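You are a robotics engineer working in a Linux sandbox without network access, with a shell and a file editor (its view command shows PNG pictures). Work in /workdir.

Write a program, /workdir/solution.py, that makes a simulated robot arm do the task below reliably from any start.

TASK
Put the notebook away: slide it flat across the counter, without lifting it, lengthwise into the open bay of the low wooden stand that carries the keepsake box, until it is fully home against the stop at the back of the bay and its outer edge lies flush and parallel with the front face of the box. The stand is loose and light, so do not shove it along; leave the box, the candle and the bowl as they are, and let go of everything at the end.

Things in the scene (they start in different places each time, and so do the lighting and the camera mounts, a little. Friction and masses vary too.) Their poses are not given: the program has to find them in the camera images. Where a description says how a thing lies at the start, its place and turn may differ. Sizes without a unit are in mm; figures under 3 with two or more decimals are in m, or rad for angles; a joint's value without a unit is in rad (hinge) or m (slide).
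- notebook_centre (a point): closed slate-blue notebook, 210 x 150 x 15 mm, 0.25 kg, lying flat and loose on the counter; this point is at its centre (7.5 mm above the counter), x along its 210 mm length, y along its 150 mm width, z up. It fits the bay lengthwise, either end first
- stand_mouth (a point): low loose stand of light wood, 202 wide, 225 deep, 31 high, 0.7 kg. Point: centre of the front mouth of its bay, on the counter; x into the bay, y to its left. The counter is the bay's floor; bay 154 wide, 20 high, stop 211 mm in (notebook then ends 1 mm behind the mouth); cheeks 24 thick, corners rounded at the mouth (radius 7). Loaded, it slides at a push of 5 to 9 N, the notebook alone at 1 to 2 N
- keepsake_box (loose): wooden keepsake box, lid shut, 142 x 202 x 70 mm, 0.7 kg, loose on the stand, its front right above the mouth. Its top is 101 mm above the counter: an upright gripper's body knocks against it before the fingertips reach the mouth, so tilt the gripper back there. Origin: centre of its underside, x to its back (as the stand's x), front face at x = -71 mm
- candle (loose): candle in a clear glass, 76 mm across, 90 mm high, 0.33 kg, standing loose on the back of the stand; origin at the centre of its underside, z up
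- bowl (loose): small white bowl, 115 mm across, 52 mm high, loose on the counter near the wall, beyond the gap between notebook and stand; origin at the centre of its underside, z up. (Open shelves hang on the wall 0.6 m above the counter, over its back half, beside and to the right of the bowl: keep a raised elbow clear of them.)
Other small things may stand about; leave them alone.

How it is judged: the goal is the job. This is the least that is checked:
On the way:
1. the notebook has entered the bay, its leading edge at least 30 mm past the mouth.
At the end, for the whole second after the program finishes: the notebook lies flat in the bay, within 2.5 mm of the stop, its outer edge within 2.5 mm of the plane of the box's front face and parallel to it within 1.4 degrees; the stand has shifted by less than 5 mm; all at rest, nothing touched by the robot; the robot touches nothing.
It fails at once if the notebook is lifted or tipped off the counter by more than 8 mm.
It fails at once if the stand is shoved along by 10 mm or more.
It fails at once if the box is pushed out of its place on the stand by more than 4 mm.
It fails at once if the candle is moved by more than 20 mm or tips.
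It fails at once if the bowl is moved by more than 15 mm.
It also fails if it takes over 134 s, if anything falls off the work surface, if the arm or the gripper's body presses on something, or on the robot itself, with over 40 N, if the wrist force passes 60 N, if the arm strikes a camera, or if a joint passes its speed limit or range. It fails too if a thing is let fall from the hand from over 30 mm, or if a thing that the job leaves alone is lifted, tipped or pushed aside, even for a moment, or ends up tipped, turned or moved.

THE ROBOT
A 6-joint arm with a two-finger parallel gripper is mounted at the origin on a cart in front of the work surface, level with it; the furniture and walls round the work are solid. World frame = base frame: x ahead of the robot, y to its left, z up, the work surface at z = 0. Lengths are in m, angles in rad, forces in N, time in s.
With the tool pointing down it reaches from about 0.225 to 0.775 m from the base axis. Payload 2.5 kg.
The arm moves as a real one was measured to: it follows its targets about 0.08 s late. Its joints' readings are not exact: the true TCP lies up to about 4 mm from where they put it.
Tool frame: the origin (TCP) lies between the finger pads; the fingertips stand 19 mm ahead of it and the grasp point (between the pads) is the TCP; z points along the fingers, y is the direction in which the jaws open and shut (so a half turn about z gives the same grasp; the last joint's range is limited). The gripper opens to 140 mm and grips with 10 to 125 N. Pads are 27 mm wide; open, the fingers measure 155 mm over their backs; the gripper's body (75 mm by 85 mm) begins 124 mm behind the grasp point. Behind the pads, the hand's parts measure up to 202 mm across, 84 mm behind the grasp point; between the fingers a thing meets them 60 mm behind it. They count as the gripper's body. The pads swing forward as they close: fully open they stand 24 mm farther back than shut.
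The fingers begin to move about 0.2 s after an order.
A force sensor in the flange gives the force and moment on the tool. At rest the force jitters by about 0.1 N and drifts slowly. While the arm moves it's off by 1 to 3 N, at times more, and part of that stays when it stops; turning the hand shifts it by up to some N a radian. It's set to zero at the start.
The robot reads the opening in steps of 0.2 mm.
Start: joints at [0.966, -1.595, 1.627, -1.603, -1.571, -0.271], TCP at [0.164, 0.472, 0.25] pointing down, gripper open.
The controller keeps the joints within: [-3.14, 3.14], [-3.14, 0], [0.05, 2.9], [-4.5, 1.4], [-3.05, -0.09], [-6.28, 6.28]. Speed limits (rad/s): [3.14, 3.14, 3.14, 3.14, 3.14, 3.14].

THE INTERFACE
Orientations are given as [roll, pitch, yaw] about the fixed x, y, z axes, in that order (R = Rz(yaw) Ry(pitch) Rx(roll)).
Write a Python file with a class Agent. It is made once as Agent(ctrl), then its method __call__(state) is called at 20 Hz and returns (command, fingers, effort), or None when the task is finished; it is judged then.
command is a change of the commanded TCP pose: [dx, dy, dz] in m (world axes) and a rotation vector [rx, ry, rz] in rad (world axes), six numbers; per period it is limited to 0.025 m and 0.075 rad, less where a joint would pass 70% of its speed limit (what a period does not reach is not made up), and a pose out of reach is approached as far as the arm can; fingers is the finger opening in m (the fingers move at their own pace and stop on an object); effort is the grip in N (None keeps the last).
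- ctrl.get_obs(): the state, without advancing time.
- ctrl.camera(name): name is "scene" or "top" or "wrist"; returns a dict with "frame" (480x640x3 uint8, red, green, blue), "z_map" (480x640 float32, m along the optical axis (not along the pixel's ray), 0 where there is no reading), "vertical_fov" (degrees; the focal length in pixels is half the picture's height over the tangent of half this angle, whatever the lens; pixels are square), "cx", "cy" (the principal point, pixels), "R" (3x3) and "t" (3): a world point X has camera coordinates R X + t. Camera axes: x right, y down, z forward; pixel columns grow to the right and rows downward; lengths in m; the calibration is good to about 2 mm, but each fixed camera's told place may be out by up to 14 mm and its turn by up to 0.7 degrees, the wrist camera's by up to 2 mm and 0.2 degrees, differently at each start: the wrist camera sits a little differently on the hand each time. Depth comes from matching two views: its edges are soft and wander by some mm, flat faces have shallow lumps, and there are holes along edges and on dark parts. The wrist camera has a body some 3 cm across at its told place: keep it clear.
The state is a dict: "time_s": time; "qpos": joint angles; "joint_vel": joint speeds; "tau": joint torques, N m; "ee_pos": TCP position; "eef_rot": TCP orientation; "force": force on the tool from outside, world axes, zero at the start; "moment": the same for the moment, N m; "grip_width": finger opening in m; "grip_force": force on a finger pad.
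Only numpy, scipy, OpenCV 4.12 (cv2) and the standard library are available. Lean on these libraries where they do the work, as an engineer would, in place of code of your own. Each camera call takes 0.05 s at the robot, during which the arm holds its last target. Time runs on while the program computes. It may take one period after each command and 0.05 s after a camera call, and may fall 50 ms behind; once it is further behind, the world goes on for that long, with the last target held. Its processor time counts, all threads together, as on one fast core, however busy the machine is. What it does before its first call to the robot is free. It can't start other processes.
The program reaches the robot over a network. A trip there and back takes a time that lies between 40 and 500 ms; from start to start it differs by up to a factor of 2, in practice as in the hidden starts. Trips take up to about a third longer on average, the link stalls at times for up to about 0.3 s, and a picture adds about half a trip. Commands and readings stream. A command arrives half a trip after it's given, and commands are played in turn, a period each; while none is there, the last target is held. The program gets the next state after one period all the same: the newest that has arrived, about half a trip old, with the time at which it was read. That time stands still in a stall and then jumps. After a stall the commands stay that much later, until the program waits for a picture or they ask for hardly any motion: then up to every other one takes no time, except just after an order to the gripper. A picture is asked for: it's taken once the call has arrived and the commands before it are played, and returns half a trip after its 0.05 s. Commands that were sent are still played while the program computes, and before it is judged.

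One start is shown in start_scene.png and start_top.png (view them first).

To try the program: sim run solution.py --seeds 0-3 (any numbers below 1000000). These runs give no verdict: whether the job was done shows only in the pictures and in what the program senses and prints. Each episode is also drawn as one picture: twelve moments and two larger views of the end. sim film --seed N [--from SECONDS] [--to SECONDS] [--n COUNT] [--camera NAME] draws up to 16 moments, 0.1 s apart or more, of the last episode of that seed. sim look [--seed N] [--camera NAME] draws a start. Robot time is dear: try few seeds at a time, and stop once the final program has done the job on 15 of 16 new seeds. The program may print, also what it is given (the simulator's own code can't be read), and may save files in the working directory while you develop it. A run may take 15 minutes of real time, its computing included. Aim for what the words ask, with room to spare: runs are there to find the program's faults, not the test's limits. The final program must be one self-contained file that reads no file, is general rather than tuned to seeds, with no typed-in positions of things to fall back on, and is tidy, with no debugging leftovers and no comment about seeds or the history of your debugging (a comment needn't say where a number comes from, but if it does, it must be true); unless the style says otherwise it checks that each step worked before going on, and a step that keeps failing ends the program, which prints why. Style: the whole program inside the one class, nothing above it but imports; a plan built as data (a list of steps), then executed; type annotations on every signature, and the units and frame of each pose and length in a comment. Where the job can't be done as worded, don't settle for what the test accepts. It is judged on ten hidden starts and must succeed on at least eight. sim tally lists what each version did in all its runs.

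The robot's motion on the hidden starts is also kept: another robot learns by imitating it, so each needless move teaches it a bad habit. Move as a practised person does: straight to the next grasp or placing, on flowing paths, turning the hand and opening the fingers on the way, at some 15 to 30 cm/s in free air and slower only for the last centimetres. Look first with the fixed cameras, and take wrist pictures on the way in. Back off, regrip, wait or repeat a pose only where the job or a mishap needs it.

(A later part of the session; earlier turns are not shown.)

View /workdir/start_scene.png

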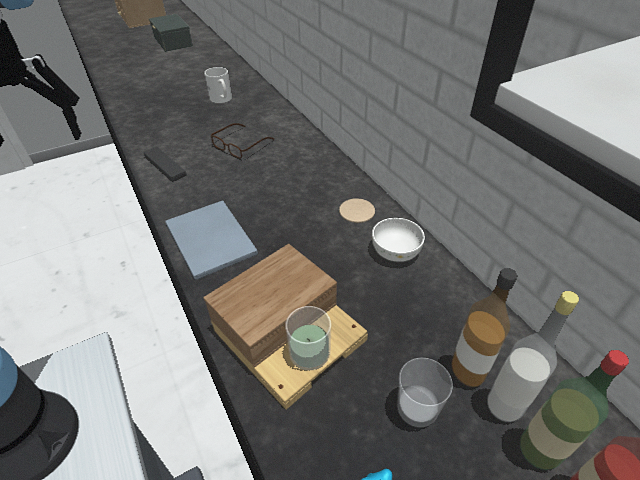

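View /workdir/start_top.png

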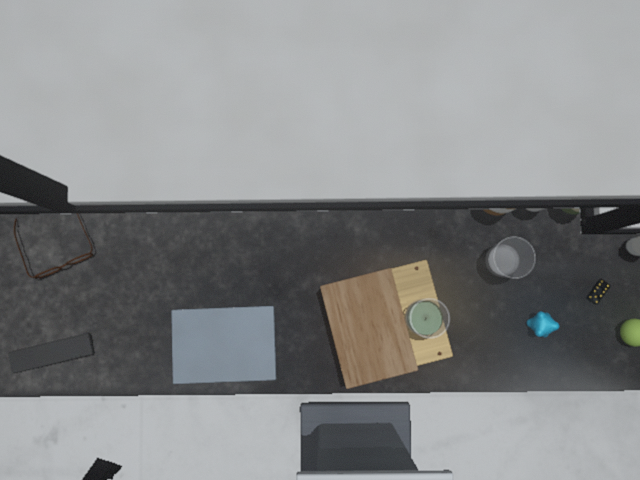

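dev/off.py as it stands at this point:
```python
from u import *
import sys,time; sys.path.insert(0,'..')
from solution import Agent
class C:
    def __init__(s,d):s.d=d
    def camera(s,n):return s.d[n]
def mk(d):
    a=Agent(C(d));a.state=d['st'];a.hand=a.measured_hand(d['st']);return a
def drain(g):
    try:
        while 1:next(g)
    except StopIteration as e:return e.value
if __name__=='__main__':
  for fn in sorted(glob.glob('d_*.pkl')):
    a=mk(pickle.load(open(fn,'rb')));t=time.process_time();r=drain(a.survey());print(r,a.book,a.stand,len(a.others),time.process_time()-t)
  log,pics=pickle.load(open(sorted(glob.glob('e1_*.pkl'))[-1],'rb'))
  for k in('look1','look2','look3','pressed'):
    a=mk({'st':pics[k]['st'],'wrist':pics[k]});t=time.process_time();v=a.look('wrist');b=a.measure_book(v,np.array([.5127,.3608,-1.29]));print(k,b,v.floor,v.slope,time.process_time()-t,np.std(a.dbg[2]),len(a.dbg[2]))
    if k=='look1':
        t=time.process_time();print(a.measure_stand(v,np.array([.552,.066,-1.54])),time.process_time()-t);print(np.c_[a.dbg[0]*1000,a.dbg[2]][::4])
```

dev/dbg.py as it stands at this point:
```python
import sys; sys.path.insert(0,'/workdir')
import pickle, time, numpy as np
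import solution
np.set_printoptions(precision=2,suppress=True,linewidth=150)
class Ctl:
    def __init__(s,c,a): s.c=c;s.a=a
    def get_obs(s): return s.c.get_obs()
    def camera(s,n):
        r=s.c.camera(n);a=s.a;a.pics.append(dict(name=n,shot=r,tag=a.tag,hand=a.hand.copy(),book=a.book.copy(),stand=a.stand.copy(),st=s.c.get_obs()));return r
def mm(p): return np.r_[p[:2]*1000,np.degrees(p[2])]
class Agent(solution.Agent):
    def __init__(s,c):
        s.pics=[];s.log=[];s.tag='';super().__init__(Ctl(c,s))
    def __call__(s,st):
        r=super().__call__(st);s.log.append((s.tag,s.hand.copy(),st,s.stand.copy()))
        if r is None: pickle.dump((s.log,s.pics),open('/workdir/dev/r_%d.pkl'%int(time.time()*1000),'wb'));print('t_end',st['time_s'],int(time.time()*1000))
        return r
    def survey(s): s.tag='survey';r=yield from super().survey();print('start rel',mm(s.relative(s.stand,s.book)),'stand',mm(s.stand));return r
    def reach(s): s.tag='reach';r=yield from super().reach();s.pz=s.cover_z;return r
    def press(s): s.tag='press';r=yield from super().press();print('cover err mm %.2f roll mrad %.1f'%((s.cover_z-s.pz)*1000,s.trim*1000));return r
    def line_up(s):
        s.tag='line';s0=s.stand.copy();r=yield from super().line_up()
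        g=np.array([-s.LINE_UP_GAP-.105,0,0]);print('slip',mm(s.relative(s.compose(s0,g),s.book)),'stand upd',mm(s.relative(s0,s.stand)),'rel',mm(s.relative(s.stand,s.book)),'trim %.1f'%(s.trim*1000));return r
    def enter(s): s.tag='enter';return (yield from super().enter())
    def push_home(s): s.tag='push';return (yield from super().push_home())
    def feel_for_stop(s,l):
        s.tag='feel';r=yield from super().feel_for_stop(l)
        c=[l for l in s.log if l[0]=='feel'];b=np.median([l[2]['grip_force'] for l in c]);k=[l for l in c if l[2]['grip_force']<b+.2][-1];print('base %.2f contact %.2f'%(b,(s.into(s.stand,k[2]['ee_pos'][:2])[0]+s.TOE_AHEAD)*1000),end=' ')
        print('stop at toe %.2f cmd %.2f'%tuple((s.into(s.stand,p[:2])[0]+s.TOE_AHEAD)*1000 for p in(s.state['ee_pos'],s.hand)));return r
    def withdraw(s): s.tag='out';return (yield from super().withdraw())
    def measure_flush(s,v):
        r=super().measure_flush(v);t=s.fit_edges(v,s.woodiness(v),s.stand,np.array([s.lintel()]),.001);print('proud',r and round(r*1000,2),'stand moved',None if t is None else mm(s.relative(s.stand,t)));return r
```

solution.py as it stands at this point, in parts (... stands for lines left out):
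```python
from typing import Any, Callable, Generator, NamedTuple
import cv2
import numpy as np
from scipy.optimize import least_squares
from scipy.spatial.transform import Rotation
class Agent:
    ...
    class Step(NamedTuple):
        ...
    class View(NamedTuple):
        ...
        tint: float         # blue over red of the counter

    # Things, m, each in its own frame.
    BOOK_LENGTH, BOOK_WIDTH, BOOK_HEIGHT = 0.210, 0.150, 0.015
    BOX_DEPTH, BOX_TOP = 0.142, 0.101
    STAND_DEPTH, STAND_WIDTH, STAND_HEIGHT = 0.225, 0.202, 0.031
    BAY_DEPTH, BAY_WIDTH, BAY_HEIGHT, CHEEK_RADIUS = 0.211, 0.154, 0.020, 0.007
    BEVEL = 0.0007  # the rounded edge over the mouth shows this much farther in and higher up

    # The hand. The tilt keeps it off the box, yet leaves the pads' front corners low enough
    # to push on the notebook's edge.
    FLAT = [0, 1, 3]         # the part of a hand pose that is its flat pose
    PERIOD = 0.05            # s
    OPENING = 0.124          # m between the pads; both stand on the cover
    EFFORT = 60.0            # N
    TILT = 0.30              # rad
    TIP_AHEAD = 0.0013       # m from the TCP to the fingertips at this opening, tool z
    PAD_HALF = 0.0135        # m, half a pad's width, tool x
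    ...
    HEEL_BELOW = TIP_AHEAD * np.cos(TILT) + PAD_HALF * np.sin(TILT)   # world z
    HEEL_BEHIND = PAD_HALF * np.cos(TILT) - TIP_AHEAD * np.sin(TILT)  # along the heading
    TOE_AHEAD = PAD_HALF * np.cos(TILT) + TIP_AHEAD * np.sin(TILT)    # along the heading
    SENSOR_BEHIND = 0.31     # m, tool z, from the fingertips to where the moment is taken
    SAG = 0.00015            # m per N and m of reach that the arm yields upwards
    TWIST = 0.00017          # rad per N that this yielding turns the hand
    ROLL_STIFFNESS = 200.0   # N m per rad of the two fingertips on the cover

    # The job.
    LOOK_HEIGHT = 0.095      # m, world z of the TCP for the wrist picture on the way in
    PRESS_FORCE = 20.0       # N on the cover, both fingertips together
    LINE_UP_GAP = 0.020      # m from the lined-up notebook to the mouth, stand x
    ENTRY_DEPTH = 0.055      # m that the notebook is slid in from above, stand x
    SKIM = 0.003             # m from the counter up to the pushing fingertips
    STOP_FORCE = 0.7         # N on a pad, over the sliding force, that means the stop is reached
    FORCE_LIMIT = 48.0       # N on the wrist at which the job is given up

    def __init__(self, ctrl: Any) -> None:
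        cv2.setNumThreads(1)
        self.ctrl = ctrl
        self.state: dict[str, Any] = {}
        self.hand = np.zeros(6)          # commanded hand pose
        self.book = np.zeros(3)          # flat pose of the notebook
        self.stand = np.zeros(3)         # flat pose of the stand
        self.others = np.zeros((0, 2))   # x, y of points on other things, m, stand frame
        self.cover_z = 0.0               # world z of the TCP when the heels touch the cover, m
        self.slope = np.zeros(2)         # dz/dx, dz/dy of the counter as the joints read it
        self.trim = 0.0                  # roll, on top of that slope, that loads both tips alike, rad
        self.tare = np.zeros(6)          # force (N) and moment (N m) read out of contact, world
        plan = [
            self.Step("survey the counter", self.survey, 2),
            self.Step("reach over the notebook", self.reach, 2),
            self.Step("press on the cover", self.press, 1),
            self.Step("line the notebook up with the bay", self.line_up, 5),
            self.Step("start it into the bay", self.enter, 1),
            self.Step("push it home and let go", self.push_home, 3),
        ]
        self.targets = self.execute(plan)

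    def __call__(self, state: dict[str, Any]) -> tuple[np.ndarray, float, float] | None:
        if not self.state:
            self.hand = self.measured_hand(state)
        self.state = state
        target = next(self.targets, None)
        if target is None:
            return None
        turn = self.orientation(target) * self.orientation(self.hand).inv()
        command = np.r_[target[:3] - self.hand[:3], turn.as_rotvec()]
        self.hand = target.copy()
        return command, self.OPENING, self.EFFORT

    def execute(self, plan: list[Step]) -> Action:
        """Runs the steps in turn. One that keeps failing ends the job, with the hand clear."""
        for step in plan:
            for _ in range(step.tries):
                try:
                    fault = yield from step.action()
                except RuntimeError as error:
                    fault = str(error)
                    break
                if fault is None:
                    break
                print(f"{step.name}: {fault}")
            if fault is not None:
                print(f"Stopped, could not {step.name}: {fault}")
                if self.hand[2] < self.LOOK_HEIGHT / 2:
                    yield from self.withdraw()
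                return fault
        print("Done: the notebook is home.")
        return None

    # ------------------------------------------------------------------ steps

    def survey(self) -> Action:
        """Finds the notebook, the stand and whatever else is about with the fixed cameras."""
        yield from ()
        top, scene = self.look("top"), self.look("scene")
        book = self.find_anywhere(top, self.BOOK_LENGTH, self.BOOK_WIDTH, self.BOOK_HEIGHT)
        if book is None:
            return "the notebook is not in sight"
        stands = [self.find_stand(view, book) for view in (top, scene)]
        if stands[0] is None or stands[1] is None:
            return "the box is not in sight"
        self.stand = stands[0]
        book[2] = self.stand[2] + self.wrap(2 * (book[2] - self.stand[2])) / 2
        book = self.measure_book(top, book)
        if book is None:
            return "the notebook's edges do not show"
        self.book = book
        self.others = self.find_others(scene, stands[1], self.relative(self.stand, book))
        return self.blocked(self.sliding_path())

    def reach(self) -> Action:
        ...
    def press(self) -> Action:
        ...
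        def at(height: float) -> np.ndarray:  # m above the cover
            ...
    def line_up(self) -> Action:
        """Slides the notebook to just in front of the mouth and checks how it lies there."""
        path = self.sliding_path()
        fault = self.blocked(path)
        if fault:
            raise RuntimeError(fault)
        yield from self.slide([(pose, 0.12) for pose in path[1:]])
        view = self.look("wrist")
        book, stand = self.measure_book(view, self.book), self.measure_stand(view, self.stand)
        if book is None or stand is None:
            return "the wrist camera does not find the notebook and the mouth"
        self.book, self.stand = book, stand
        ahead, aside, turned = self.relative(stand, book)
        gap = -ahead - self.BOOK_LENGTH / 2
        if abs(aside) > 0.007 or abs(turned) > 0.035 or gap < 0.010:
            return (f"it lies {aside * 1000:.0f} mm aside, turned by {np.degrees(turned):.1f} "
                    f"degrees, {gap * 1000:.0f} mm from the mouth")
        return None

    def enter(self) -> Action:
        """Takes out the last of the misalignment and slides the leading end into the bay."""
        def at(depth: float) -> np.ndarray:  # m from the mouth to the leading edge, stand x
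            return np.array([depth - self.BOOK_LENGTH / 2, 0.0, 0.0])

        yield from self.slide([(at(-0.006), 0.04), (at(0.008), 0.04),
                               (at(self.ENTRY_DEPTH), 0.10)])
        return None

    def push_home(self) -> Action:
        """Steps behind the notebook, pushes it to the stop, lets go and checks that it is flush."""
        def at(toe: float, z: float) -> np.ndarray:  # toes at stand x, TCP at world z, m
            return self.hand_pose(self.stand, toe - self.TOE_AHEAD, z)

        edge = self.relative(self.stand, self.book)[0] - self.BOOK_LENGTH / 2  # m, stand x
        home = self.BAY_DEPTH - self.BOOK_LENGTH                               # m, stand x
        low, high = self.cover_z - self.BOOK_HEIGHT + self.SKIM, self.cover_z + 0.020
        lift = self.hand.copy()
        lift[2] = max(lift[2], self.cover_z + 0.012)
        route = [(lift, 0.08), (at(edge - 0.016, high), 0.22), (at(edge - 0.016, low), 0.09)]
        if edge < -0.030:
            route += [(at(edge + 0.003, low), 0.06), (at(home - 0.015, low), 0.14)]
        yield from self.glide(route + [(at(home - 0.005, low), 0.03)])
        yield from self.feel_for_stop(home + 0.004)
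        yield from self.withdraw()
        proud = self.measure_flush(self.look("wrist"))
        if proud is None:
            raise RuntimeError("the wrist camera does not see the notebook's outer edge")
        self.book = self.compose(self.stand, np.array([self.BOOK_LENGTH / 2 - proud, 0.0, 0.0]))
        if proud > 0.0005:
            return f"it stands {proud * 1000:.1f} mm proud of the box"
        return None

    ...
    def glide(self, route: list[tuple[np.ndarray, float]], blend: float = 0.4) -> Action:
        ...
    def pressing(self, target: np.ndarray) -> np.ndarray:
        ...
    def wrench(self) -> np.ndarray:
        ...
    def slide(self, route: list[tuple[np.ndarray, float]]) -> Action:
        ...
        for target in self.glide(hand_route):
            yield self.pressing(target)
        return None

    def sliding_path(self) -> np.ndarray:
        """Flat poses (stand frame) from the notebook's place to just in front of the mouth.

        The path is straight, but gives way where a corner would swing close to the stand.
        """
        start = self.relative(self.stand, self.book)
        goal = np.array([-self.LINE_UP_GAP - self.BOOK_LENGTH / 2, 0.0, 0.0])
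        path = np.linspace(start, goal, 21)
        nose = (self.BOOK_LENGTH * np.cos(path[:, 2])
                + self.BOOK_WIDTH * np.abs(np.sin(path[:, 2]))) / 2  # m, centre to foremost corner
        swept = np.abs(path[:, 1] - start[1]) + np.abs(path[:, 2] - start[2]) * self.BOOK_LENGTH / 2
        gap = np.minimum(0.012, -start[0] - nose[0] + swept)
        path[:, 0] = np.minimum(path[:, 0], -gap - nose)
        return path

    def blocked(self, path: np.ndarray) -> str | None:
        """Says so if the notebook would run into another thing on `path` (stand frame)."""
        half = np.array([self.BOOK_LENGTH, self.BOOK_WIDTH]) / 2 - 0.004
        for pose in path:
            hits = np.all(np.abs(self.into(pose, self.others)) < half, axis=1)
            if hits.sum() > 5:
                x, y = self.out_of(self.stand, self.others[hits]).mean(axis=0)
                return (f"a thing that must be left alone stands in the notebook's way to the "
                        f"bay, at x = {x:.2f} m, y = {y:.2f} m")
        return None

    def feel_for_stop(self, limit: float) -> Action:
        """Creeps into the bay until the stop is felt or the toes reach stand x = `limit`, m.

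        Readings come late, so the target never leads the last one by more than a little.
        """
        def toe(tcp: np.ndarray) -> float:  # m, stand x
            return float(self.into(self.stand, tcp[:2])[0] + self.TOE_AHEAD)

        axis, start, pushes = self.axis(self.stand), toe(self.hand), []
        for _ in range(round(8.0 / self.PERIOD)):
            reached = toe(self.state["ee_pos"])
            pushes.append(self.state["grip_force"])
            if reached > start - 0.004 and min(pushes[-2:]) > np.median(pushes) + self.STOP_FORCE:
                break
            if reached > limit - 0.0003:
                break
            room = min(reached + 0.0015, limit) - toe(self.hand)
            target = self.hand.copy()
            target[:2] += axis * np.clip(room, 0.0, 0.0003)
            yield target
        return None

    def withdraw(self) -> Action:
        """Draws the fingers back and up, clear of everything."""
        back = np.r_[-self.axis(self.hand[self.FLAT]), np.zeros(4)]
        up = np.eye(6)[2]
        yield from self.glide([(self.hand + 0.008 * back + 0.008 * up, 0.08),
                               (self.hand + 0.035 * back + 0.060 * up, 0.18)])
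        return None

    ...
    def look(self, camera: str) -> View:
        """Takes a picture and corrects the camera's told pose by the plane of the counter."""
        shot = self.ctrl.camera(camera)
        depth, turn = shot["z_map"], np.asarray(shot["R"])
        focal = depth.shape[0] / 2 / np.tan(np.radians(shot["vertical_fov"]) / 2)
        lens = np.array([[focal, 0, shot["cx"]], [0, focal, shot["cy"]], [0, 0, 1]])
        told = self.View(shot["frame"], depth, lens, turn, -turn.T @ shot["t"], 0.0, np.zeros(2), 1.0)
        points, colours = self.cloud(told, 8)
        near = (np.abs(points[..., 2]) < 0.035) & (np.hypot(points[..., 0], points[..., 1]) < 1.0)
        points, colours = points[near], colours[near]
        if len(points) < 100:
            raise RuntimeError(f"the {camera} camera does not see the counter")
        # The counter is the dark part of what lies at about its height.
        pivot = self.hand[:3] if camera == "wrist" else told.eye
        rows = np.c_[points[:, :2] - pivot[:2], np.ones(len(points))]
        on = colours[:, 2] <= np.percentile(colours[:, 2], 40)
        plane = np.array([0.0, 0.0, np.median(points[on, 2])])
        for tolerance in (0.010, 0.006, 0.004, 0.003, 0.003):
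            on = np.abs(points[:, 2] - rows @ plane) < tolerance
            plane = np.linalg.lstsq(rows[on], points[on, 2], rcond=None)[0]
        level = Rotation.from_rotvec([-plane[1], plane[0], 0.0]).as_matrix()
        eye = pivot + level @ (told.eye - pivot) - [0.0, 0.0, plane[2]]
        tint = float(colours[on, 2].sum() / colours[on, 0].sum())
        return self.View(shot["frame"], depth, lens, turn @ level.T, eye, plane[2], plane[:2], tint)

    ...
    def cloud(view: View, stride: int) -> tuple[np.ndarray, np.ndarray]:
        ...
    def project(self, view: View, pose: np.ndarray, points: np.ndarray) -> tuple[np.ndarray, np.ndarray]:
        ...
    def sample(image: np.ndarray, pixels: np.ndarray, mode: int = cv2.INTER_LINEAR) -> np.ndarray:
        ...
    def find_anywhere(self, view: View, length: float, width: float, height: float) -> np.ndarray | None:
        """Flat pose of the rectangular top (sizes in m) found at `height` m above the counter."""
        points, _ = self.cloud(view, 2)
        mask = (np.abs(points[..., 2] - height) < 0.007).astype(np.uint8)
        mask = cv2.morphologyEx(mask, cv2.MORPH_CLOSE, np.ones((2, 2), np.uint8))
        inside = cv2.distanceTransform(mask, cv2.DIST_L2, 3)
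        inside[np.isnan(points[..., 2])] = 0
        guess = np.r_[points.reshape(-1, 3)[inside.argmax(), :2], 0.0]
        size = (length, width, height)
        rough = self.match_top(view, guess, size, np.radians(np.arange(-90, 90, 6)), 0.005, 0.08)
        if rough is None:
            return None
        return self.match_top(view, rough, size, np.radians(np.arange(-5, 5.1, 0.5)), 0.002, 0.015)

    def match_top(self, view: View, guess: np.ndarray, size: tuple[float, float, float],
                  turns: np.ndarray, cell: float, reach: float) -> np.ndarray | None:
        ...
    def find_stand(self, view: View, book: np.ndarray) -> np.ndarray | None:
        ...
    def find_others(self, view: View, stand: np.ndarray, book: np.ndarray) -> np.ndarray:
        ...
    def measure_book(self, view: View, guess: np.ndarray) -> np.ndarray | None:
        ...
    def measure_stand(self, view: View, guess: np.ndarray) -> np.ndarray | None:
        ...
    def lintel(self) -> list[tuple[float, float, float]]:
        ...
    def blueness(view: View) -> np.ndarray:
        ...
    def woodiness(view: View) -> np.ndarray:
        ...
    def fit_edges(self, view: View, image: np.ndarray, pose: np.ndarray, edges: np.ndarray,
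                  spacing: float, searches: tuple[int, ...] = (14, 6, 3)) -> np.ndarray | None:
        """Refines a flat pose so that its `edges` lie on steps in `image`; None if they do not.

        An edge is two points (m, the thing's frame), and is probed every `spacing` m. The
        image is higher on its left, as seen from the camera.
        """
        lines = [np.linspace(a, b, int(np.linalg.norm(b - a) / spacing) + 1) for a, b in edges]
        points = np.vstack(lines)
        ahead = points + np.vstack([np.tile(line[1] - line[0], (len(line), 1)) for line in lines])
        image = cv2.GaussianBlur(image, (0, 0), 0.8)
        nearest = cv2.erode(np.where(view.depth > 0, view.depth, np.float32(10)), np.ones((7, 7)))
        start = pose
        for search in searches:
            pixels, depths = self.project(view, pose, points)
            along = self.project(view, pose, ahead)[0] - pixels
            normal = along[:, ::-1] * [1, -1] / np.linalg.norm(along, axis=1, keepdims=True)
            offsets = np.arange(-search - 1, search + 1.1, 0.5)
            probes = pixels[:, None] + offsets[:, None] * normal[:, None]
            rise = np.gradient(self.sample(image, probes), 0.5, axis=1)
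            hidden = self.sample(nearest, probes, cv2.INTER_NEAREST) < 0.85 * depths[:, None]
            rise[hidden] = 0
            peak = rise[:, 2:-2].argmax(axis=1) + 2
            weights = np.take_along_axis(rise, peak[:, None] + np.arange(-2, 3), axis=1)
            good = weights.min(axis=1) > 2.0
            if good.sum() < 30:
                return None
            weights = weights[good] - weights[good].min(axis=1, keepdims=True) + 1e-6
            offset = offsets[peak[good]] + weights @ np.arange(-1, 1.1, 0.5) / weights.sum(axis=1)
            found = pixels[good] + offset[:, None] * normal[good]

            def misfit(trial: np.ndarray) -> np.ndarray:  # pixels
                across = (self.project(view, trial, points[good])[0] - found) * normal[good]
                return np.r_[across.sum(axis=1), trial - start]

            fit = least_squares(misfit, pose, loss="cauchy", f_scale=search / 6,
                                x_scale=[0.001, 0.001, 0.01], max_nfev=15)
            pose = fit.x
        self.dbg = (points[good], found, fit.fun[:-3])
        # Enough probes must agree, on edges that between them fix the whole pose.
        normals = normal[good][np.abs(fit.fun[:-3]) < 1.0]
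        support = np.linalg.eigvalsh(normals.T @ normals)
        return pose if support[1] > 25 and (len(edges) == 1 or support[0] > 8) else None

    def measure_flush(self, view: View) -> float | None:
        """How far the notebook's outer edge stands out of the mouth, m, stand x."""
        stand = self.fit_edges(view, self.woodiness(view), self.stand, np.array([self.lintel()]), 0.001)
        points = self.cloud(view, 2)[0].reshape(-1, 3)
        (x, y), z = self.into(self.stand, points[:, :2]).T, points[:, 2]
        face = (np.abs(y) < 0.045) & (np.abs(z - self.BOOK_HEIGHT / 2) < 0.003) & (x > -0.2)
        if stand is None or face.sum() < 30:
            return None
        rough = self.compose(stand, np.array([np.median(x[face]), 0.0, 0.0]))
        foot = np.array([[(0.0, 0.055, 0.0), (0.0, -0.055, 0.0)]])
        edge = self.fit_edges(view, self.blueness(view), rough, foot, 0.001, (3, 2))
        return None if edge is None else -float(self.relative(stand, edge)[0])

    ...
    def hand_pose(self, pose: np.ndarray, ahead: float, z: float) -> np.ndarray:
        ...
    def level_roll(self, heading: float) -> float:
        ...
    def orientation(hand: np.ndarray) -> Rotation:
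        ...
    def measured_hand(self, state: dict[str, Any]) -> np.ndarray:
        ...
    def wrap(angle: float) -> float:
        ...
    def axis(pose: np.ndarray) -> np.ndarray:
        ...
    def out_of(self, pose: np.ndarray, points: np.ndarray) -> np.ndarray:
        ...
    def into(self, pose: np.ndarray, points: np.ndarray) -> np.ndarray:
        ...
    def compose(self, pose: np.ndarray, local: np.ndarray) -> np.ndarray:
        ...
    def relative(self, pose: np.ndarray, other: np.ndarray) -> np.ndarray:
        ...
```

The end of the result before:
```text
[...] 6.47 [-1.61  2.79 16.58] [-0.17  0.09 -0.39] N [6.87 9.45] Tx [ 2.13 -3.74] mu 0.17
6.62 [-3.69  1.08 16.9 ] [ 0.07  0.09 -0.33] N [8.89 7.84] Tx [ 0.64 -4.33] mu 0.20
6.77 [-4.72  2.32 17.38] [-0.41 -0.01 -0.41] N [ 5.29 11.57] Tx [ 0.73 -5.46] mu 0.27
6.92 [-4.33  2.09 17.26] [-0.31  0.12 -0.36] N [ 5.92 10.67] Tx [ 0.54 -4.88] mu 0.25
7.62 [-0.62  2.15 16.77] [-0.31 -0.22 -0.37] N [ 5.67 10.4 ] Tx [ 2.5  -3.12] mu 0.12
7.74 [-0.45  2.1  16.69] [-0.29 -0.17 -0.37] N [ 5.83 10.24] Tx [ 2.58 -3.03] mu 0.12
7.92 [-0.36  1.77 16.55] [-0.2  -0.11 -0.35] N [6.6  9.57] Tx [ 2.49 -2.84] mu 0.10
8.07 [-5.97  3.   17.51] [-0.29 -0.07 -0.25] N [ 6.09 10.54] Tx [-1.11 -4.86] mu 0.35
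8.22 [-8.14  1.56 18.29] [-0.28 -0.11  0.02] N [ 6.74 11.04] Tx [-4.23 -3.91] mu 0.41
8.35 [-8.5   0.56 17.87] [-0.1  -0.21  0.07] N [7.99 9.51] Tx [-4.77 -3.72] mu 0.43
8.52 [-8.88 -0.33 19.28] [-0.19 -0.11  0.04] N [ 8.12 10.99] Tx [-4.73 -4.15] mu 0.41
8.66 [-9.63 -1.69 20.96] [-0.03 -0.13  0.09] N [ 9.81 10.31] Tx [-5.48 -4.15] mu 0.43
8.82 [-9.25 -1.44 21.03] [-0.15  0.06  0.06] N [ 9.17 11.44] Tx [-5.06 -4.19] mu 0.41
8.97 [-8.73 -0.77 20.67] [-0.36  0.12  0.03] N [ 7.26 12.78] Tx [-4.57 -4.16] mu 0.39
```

```bash
cd /workdir; cat >> dev/dbg.py <<'E'
    def execute(s,plan):
        r=yield from super().execute(plan)
        if s.tag!='survey':
            for i in range(4): yield s.hand
            s.tag='end';s.ctrl.camera('scene');s.ctrl.camera('top')
        return r
E
cat > dev/dbg2.py <<'E'
import sys; sys.path.insert(0,'/workdir/dev')
import dbg, numpy as np
from dbg import mm
class Agent(dbg.Agent):
    def enter(s):
        s.tag='enter'
        yield from s.slide([(np.array([-.111,0,0]),.04),(np.array([-.108,0,0]),.04)])
        v=s.look('wrist');b=s.measure_book(v,s.book);t=s.measure_stand(v,s.stand)
        if b is not None and t is not None:
            r=s.relative(t,b);print('at mouth',mm(r),'nose y %.2f'%((r[1]+.105*r[2])*1000),'stand',mm(s.relative(s.stand,t)))
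        else: print('at mouth',b,t)
        yield from s.slide([(np.array([-.097,0,0]),.04),(np.array([s.ENTRY_DEPTH-.105,0,0]),.1)])
E
cat > dev/sh.py <<'E'
# shift of the stand/box/bowl between first and last fixed-camera picture, by optical flow
from off import *
np.set_printoptions(precision=2,suppress=True,linewidth=170)
def shift(fn):
    log,pics=pickle.load(open(fn,'rb'));S=[p for p in pics if p['name']=='scene']
    if S[-1]['tag']!='end':return
    a=Agent(C({'scene':S[0]['shot']}));a.hand=S[0]['hand'];v0=a.look('scene');a.ctrl.d['scene']=S[-1]['shot'];v1=a.look('scene')
    v1=v1._replace(turn=v0.turn,eye=v0.eye,tint=v0.tint)
    bk=[p for p in pics if p['name']=='wrist'][0]['book'];s0=a.find_stand(v0,bk);y=.101
    eye=a.into(s0,v0.eye[:2]);l,r=(0. if k*eye[1]>y else .031 for k in(1,-1))
    E=np.array([[(.01,-y,r),(.215,-y,r)],[(.225,-.095,0),(.225,.095,0)],[(.215,y,l),(.15,y,l)]])
    p0=a.fit_edges(v0,a.woodiness(v0),s0,E,.002);p1=a.fit_edges(v1,a.woodiness(v1),s0,E,.002)
    d=a.relative(p0,p1);g=np.array([l[2]['grip_force'] for l in log]);T=[l[0] for l in log]
    push=[l[2]['grip_force'] for l in log if l[0]=='push' and l[2]['ee_pos'][2]<.013]
    print(fn,'stand shift',np.r_[d[:2]*1000,np.degrees(d[2])],'push pad max %.1f'%max(push),'stop pad max %.1f'%max(l[2]['grip_force'] for l in log if l[0] in('feel','out')))
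for fn in sorted(glob.glob('r_*.pkl'))[-int(sys.argv[1]):]:
    try:shift(fn)
    except Exception as e:print(fn,'err',repr(e))
E
for s in 97 78 31 139 20; do sim run dev/dbg2.py --seeds $s; done; cd dev; python3 sh.py 5
```

```text
seed 97: ran (17.48 s, 0.06 s of it while the program computed)
  peaks (forces smoothed over 0.04 s; joint_speed as a share of its limit): {'wrist_N': 21.67, 'joint_speed': 0.24}
  printed:
    start rel [-134.77  -22.33  -18.31] stand [540.35 147.51 -67.33]
    cover err mm -0.02 roll mrad -1.4
    slip [-0.12  0.78 -0.32] stand upd [ 0.96 -1.    0.07] rel [-126.08    1.93   -0.39] trim -0.9
    at mouth [-108.74    0.87    0.41] nose y 1.62 stand [ 0.03 -0.2  -0.08]
    base 0.27 contact 0.24 stop at toe 0.71 cmd 2.03
    proud -2.06 stand moved [0.68 0.   0.01]
    Done: the notebook is home.
    t_end 15.1583 1799215900039
seed 97 drawn, picture: /workdir/pics/film_13_97.png
1 run
seed 78: ran (18.56 s, 0.07 s of it while the program computed)
  peaks (forces smoothed over 0.04 s; joint_speed as a share of its limit): {'wrist_N': 22.59, 'joint_speed': 0.19}
  printed:
    start rel [-158.04  214.47  -36.25] stand [422.32 135.42 -58.21]
    cover err mm 0.63 roll mrad -0.3
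    slip [-0.28  1.57  0.01] stand upd [-0.26 -0.44 -0.33] rel [-125.03    1.3     0.33] trim 0.8
    at mouth [-109.38   -0.19    0.13] nose y 0.04 stand [-0.31 -0.09  0.07]
    base 0.42 contact -2.70 stop at toe -2.42 cmd -1.03
    proud -1.9 stand moved [ 0.04 -0.    0.23]
    Done: the notebook is home.
    t_end 16.0583 1799215923638
seed 78 drawn, picture: /workdir/pics/film_14_78.png
1 run
seed 31: ran (19.95 s, 0.07 s of it while the program computed)
  peaks (forces smoothed over 0.04 s; joint_speed as a share of its limit): {'wrist_N': 24.02, 'joint_speed': 0.19}
  printed:
    start rel [-286.64  187.13  -13.27] stand [433.66  59.84 -80.24]
    cover err mm -0.13 roll mrad 1.3
    slip [-1.35  3.31 -0.04] stand upd [ 1.61 -3.34 -0.25] rel [-127.99    6.1     0.2 ] trim 4.4
    at mouth [-108.38   -1.14    0.44] nose y -0.34 stand [ 0.23 -0.24  0.07]
    base 0.57 contact 1.11 stop at toe 1.49 cmd 2.92
    proud -1.97 stand moved [ 0.33 -0.    0.08]
    Done: the notebook is home.
    t_end 17.625 1799215949124
seed 31 drawn, picture: /workdir/pics/film_15_31.png
1 run
seed 139: ran (19.42 s, 0.07 s of it while the program computed)
  peaks (forces smoothed over 0.04 s; joint_speed as a share of its limit): {'wrist_N': 23.38, 'joint_speed': 0.24}
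  printed:
    start rel [-253.34 -154.72   18.02] stand [599.03 114.28 -99.12]
    cover err mm -1.92 roll mrad 1.4
    slip [-1.65  1.7   0.06] stand upd [ 2.43 -0.66  0.03] rel [-129.07    2.41    0.03] trim 5.6
    at mouth [-108.22    1.44   -0.15] nose y 1.18 stand [ 0.03 -0.3   0.11]
    base 0.27 contact 0.27 stop at toe 0.60 cmd 1.99
    proud -2.09 stand moved [0.71 0.   0.11]
    Done: the notebook is home.
    t_end 17.025 1799215974899
seed 139 drawn, picture: /workdir/pics/film_16_139.png
1 run
seed 20: ran (21.07 s, 0.06 s of it while the program computed)
  peaks (forces smoothed over 0.04 s; joint_speed as a share of its limit): {'wrist_N': 22.23, 'joint_speed': 0.25}
  printed:
    start rel [-146.82   76.28   11.86] stand [462.21 134.1  -91.99]
    cover err mm -1.18 roll mrad -0.3
    slip [-0.96  2.6   0.22] stand upd [ 2.25 -0.55 -0.2 ] rel [-128.22    2.7     0.42] trim 0.2
    at mouth [-108.99   -0.72   -0.3 ] nose y -1.27 stand [ 0.19 -0.06  0.17]
    base 0.39 contact 0.41 stop at toe 0.81 cmd 2.20
    proud -1.92 stand moved [ 0.5  -0.    0.18]
    Done: the notebook is home.
    t_end 18.225 1799216000312
seed 20 drawn, picture: /workdir/pics/film_17_20.png
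1 run
r_1799215900014.pkl stand shift [ 9.8  -0.43  0.15] push pad max 0.5 stop pad max 2.2
r_1799215923614.pkl stand shift [ 0.88  0.26 -0.07] push pad max 0.5 stop pad max 2.8
r_1799215949086.pkl stand shift [ 0.5   0.37 -0.08] push pad max 0.7 stop pad max 3.0
r_1799215974876.pkl stand shift [ 0.85 -0.57  0.07] push pad max 0.3 stop pad max 2.1
r_1799216000288.pkl stand shift [ 0.57  0.27 -0.08] push pad max 0.5 stop pad max 2.6
```

```bash
cd /workdir/dev; cat > df.py <<'E'
from off import *
rows=[]
for k in sys.argv[1:]:
    fn=sorted(glob.glob('r_*.pkl'))[int(k)];log,pics=pickle.load(open(fn,'rb'));S=[p['shot']['frame'][170:420,180:460,::-1] for p in pics if p['name']=='scene']
    rows.append(cv2.resize(np.hstack([S[0],S[-1],cv2.absdiff(S[0],S[-1])*np.uint8(3)]),None,fx=2,fy=2))
cv2.imwrite('../m.png',np.vstack(rows))
E
python3 df.py -5 -2
```

View /workdir/m.png

View /workdir/pics/film_14_78.png

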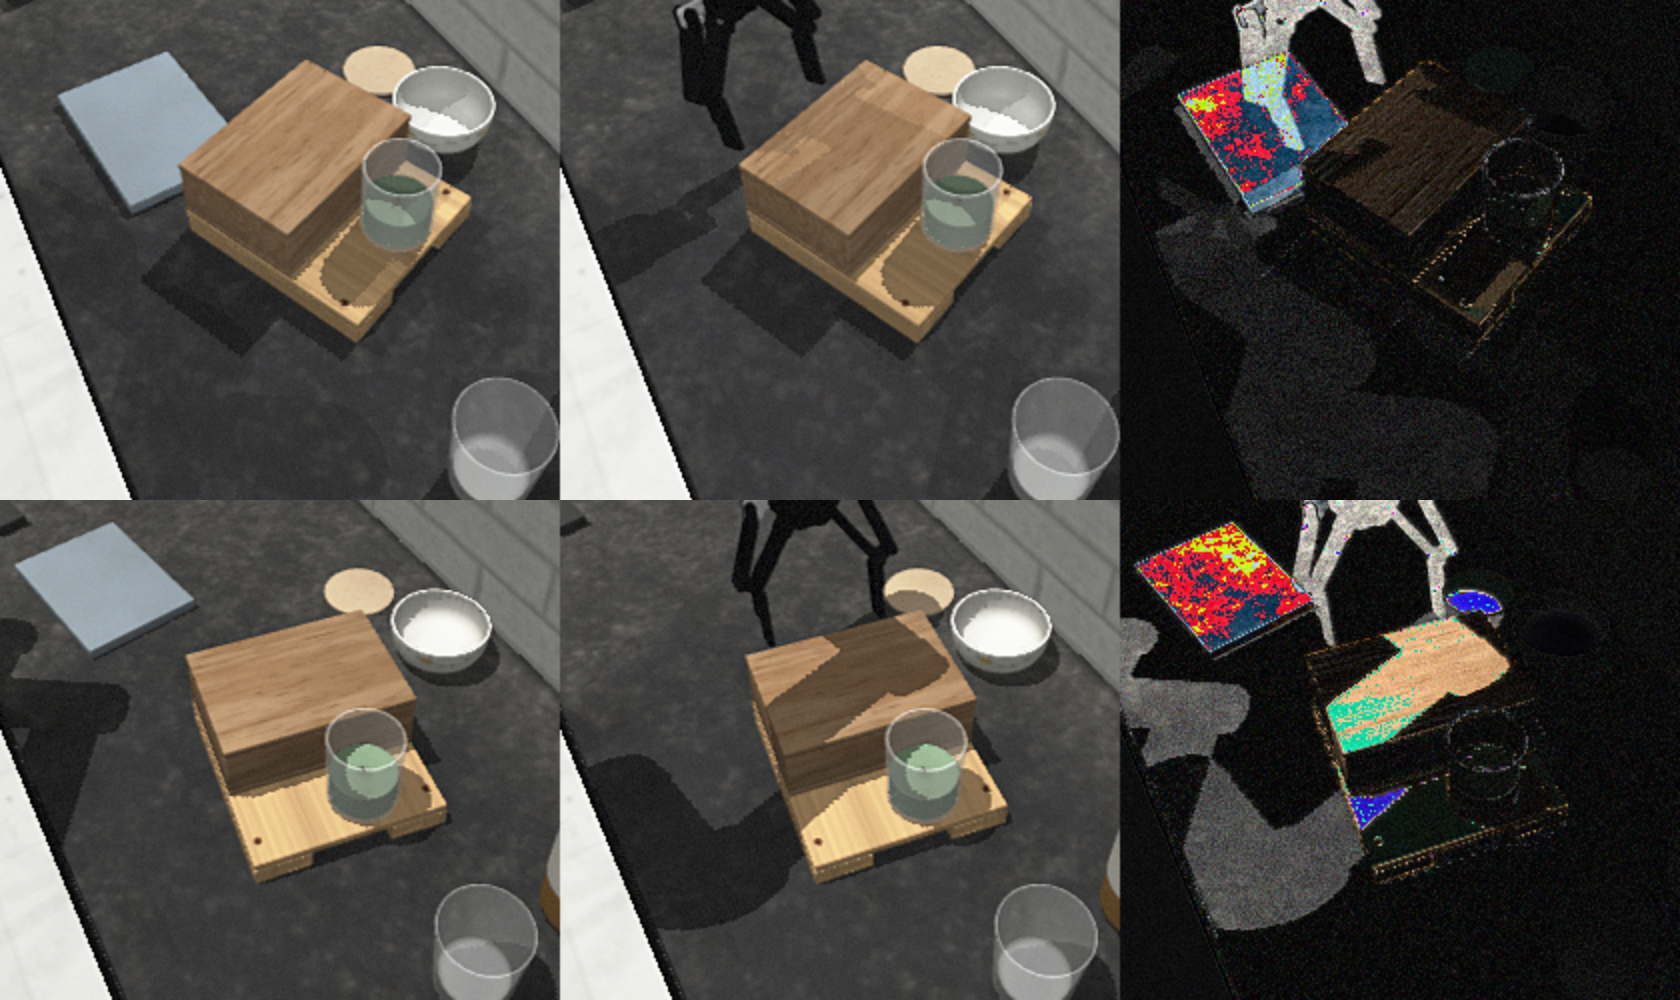

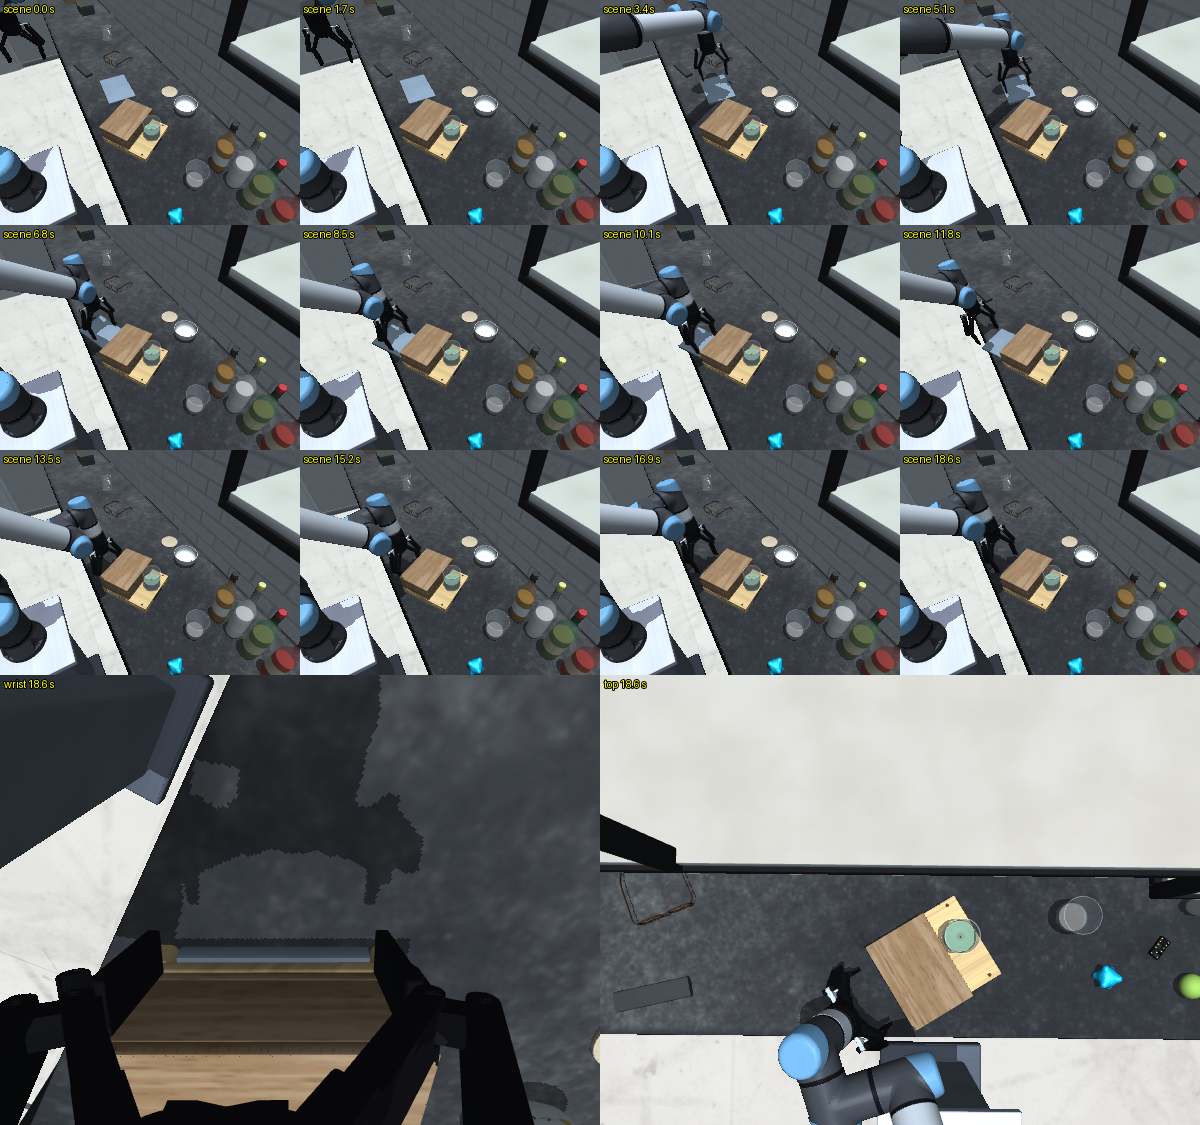

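```bash
cd /workdir; python3 - <<'E'
s=open('solution.py').read()
def rep(a,b):
    global s
    assert s.count(a)==1,a
    s=s.replace(a,b)
def between(a,b,new):
    global s
    i=s.index(a);j=s.index(b,i);s=s[:i]+new+s[j:]
rep("    LINE_UP_GAP = 0.020      # m from the lined-up notebook to the mouth, stand x\n","    LINE_UP_GAP = 0.018      # m from the lined-up notebook to the mouth, stand x\n    RUN_IN = 0.012           # m of straight sliding before that, stand x\n")
rep('''            self.Step("reach over''','''            self.Step("find a clear way to the bay", self.check_way, 1),
            self.Step("reach over''')
rep('''        return self.blocked(self.sliding_path())

''','''        return None

    def check_way(self) -> Action:
        """Makes sure that the notebook can get to the bay without touching anything else."""
        yield from ()
        half = np.array([self.BOOK_LENGTH, self.BOOK_WIDTH]) / 2 - 0.004  # m, notebook frame
        for pose in self.sliding_path():
            hits = np.all(np.abs(self.into(pose, self.others)) < half, axis=1)
            if hits.sum() > 5:
                x, y = self.out_of(self.stand, self.others[hits]).mean(axis=0)
                return f"something that must not be moved is in it, at x = {x:.2f} m, y = {y:.2f} m"
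        return None

''')
between("    def blocked(","    def feel_for_stop(","")
rep('''        path = self.sliding_path()
        fault = self.blocked(path)
        if fault:
            raise RuntimeError(fault)
        yield from self.slide([(pose, 0.12) for pose in path[1:]])
''','''        *way, goal = self.sliding_path()[1:]
        yield from self.slide([(pose, 0.15) for pose in way] + [(goal, 0.05)])
''')
rep("abs(aside) > 0.007 or abs(turned) > 0.035 or gap < 0.010","abs(aside) > 0.009 or abs(turned) > 0.035 or gap < 0.012")
between("        yield from self.slide([(at(-0.006)","    def push_home",'''        route = [(at(-0.009), 0.04), (at(0.008), 0.04), (at(self.ENTRY_DEPTH), 0.10)]
        start = self.relative(self.stand, self.book)[0] + self.BOOK_LENGTH / 2  # m, stand x
        origin, axis = self.hand[:2].copy(), self.axis(self.stand)
        outside, inside = [], []  # N that hold the notebook back, before and past the mouth
        for target in self.slide(route):
            depth = start + (self.state["ee_pos"][:2] - origin) @ axis
            if depth > start:
                (inside if depth > 0 else outside).append(-self.state["force"][:2] @ axis)
            yield target
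        if outside and inside and np.median(inside) - np.median(outside) > 5.0:
            return "it catches on the mouth"
        return None

''')
rep('''        yield from self.glide(route + [(at(home - 0.004, low), 0.03)])
'''.replace('0.004','0.005'),'''        for target in self.glide(route + [(at(home - 0.005, low), 0.03)]):
            if self.state["ee_pos"][2] < low + 0.002 and self.state["grip_force"] > self.JAM_FORCE:
                raise RuntimeError("it sticks on the way in")
            yield target
''')
rep("    FORCE_LIMIT =","    JAM_FORCE = 5.0          # N on a pad at which the push is given up\n    FORCE_LIMIT =")
rep("reached + 0.0015","reached + 0.0012")
between('        The path is straight, but gives','        nose = ','''        The path is straight, but gives way where a corner would swing close to the stand. It
        ends along the bay's axis, so that arm and fingers are already flexed as for the entry.
        """
        start = self.relative(self.stand, self.book)
        goal = np.array([-self.LINE_UP_GAP - self.BOOK_LENGTH / 2, 0.0, 0.0])
        path = np.linspace(start, goal - [self.RUN_IN, 0.0, 0.0], 21)
''')
rep('''-gap - nose)
        return path
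''','''-gap - nose)
        return np.vstack([path, goal])
''')
rep("self.hand + 0.008 * back + 0.008 * up, 0.08","self.hand + 0.008 * back + 0.002 * up, 0.06")
between("        # The counter is the dark part","        for tolerance",'''        # The counter is the lowest part of what lies at about its height.
        pivot = self.hand[:3] if camera == "wrist" else told.eye
        rows = np.c_[points[:, :2] - pivot[:2], np.ones(len(points))]
        plane = np.array([0.0, 0.0, np.percentile(points[:, 2], 20)])
''')
between("        mask = (np.abs(points[..., 2] - height)","        size = (length",'''        mask = (np.abs(points[..., 2] - height) < 0.007).astype(np.float32)
        if not mask.any():
            return None
        middle = (mask * cv2.GaussianBlur(mask, (0, 0), 10)).argmax()
        guess = np.r_[points.reshape(-1, 3)[middle, :2], 0.0]
''')
rep("        self.dbg = (points[good], found, fit.fun[:-3])\n","")
rep("foot = np.array([[(0.0, 0.055, 0.0), (0.0, -0.055, 0.0)]])","foot = np.array([[(self.BEVEL, y, self.BEVEL) for y in (0.055, -0.055)]])")
rep("        return None if edge is None else -float(self.relative(stand, edge)[0])","        if edge is None:\n            return None\n        ahead, _, turned = self.relative(stand, edge)\n        return float(abs(turned) * self.BOOK_WIDTH / 2 - ahead)")
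rep("How far the notebook's outer edge stands out of the mouth","How far the outer corner of the notebook stands out of the mouth")
rep("    BEVEL = 0.0007  # the rounded edge over the mouth shows this much farther in and higher up","    BEVEL = 0.0007  # a rounded lower edge shows this much farther in and higher up")
open('solution.py','w').write(s)

s=open('dev/dbg.py').read()
rep("    def reach(s):","""    def check_way(s):
        d=min(np.sort(np.max(np.abs(s.into(p,s.others))-[.105,.075],axis=1))[5] for p in s.sliding_path());print('clear mm %.0f'%(d*1000));return (yield from super().check_way())
    def reach(s):""")
open('dev/dbg.py','w').write(s)
s=open('dev/sh.py').read()
rep("[(.225,-.095,0),(.225,.095,0)]","[(.225,-.095,0),(.225,-.05,0)],[(.225,.05,0),(.225,.095,0)]")
rep("s0,E,.002);p1=a.fit_edges(v1,a.woodiness(v1),s0,E,.002)","s0,E,.002,(3,2));p1=a.fit_edges(v1,a.woodiness(v1),p0,E,.002,(3,2))")
open('dev/sh.py','w').write(s)
s=open('dev/dbg2.py').read()
rep("[-.111,0,0]","[-.114,0,0]")
s+='''    def line_up(s):
        if not getattr(s,'spun',0) and s.hand[1]>.33:
            s.spun=1;s.tag='line';r=s.relative(s.stand,s.book);yield from s.slide([(r+[0,0,.4*np.sign(-r[2])],.15)]);e=s.book.copy();b=s.measure_book(s.look('wrist'),s.book);print('pure spin slip',mm(s.relative(e,b)));s.book=b
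        return (yield from super().line_up())
'''
open('dev/dbg2.py','w').write(s)
E
for s in 60 74 89 151 31 97 106 112; do sim run dev/dbg2.py --seeds $s; done; cd dev; python3 sh.py 8
```

```text
seed 60: ran (2.49 s, 0.08 s of it while the program computed)
  peaks (forces smoothed over 0.04 s; joint_speed as a share of its limit): {'wrist_N': 0.02, 'joint_speed': 0.0}
  printed:
    start rel [-214.4  -121.62   -9.34] stand [618.5   34.31 -75.26]
    clear mm -74
    find a clear way to the bay: something that must not be moved is in it, at x = 0.57 m, y = 0.12 m
    Stopped, could not find a clear way to the bay: something that must not be moved is in it, at x = 0.57 m, y = 0.12 m
    t_end 0.0 1799216133013
1 run
seed 74: ran (2.37 s, 0.07 s of it while the program computed)
  peaks (forces smoothed over 0.04 s; joint_speed as a share of its limit): {'wrist_N': 0.02, 'joint_speed': 0.0}
  printed:
    start rel [-233.68  -90.2   -26.4 ] stand [613.11  59.87 -89.97]
    clear mm -74
    find a clear way to the bay: something that must not be moved is in it, at x = 0.60 m, y = 0.18 m
    Stopped, could not find a clear way to the bay: something that must not be moved is in it, at x = 0.60 m, y = 0.18 m
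    t_end 0.0 1799216136988
1 run
seed 89: ran (2.56 s, 0.07 s of it while the program computed)
  peaks (forces smoothed over 0.04 s; joint_speed as a share of its limit): {'wrist_N': 0.02, 'joint_speed': 0.0}
  printed:
    start rel [-223.26 -134.25  -17.65] stand [609.9   46.41 -94.89]
    clear mm -62
    find a clear way to the bay: something that must not be moved is in it, at x = 0.63 m, y = 0.16 m
    Stopped, could not find a clear way to the bay: something that must not be moved is in it, at x = 0.63 m, y = 0.16 m
    t_end 0.0 1799216141291
1 run
seed 151: ran (2.56 s, 0.08 s of it while the program computed)
  peaks (forces smoothed over 0.04 s; joint_speed as a share of its limit): {'wrist_N': 0.02, 'joint_speed': 0.0}
  printed:
    start rel [-191.27  -80.25    1.83] stand [593.62  61.65 -72.66]
    clear mm -43
    find a clear way to the bay: something that must not be moved is in it, at x = 0.59 m, y = 0.19 m
    Stopped, could not find a clear way to the bay: something that must not be moved is in it, at x = 0.59 m, y = 0.19 m
    t_end 0.0 1799216145823
1 run
seed 31: ran (21.46 s, 0.07 s of it while the program computed)
  peaks (forces smoothed over 0.04 s; joint_speed as a share of its limit): {'wrist_N': 24.09, 'joint_speed': 0.24}
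  printed:
    start rel [-286.75  186.94  -13.25] stand [433.24  59.97 -80.27]
    clear mm 96
    cover err mm -0.13 roll mrad 1.3
    pure spin slip [-0.4   1.47 -0.06]
    slip [-1.24  0.13  0.51] stand upd [ 1.76 -3.44 -0.27] rel [-126.01    2.97    0.78] trim 3.5
    at mouth [-107.93    0.87   -0.19] nose y 0.52 stand [-0.07 -0.29  0.22]
    base 0.57 contact 0.97 stop at toe 1.17 cmd 2.32
    proud -0.56 stand moved [-0.15 -0.    0.08]
    Done: the notebook is home.
    t_end 19.1083 1799216169161
seed 31 drawn, picture: /workdir/pics/film_22_31.png
1 run
seed 97: ran (17.82 s, 0.07 s of it while the program computed)
  peaks (forces smoothed over 0.04 s; joint_speed as a share of its limit): {'wrist_N': 21.79, 'joint_speed': 0.24}
  printed:
    start rel [-134.77  -22.35  -18.3 ] stand [540.94 147.75 -67.35]
    clear mm 121
    cover err mm -0.02 roll mrad -1.2
    slip [-1.    1.58  0.01] stand upd [ 1.13 -1.11 -0.09] rel [-125.14    2.5     0.1 ] trim -0.1
    at mouth [-107.85    0.16   -0.03] nose y 0.11 stand [-0.02 -0.13  0.  ]
    base 0.27 contact 0.26 stop at toe 0.49 cmd 1.61
    proud -0.67 stand moved [0.25 0.   0.01]
    Done: the notebook is home.
    t_end 15.5167 1799216191792
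seed 97 drawn, picture: /workdir/pics/film_23_97.png
1 run
seed 106: ran (23.17 s, 0.07 s of it while the program computed)
  peaks (forces smoothed over 0.04 s; joint_speed as a share of its limit): {'wrist_N': 23.79, 'joint_speed': 0.25}
  printed:
    start rel [-119.15    4.66  -32.8 ] stand [466.66  13.8  -74.03]
    clear mm 124
    cover err mm -2.01 roll mrad -1.0
    slip [-1.06  1.49  0.04] stand upd [ 0.65 -2.16 -0.23] rel [-124.73    3.15    0.27] trim -2.6
    at mouth [-107.85    0.34   -0.06] nose y 0.23 stand [-0.06 -0.16  0.08]
    base 0.29 contact 1.43 stop at toe 1.65 cmd 2.78
    proud -0.73 stand moved [ 0.21 -0.   -0.02]
    Done: the notebook is home.
    t_end 20.2917 1799216216410
seed 106 drawn, picture: /workdir/pics/film_24_106.png
1 run
seed 112: ran (20.72 s, 0.07 s of it while the program computed)
  peaks (forces smoothed over 0.04 s; joint_speed as a share of its limit): {'wrist_N': 26.25, 'joint_speed': 0.21}
  printed:
    start rel [-160.74  -77.34  -11.09] stand [548.77  30.96 -86.07]
    clear mm 51
    cover err mm -0.25 roll mrad -0.4
    slip [-1.57  1.38  0.03] stand upd [ 1.59 -1.76 -0.23] rel [-126.18    2.62    0.26] trim 0.6
    at mouth [-107.49    0.26   -0.05] nose y 0.16 stand [-0.3  -0.13  0.05]
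    base 0.29 contact 0.09 stop at toe 0.29 cmd 1.45
    proud -0.54 stand moved [-0.11  0.    0.19]
    Done: the notebook is home.
    t_end 17.9333 1799216240590
seed 112 drawn, picture: /workdir/pics/film_25_112.png
1 run
r_1799216169114.pkl stand shift [ 0.16  0.25 -0.07] push pad max 0.9 stop pad max 3.1
r_1799216191759.pkl stand shift [ 0.37  0.07 -0.01] push pad max 0.3 stop pad max 2.4
r_1799216216384.pkl stand shift [ 0.44  0.04 -0.01] push pad max 0.3 stop pad max 2.5
r_1799216240563.pkl stand shift [ 0.38 -0.22  0.02] push pad max 0.3 stop pad max 2.2
```

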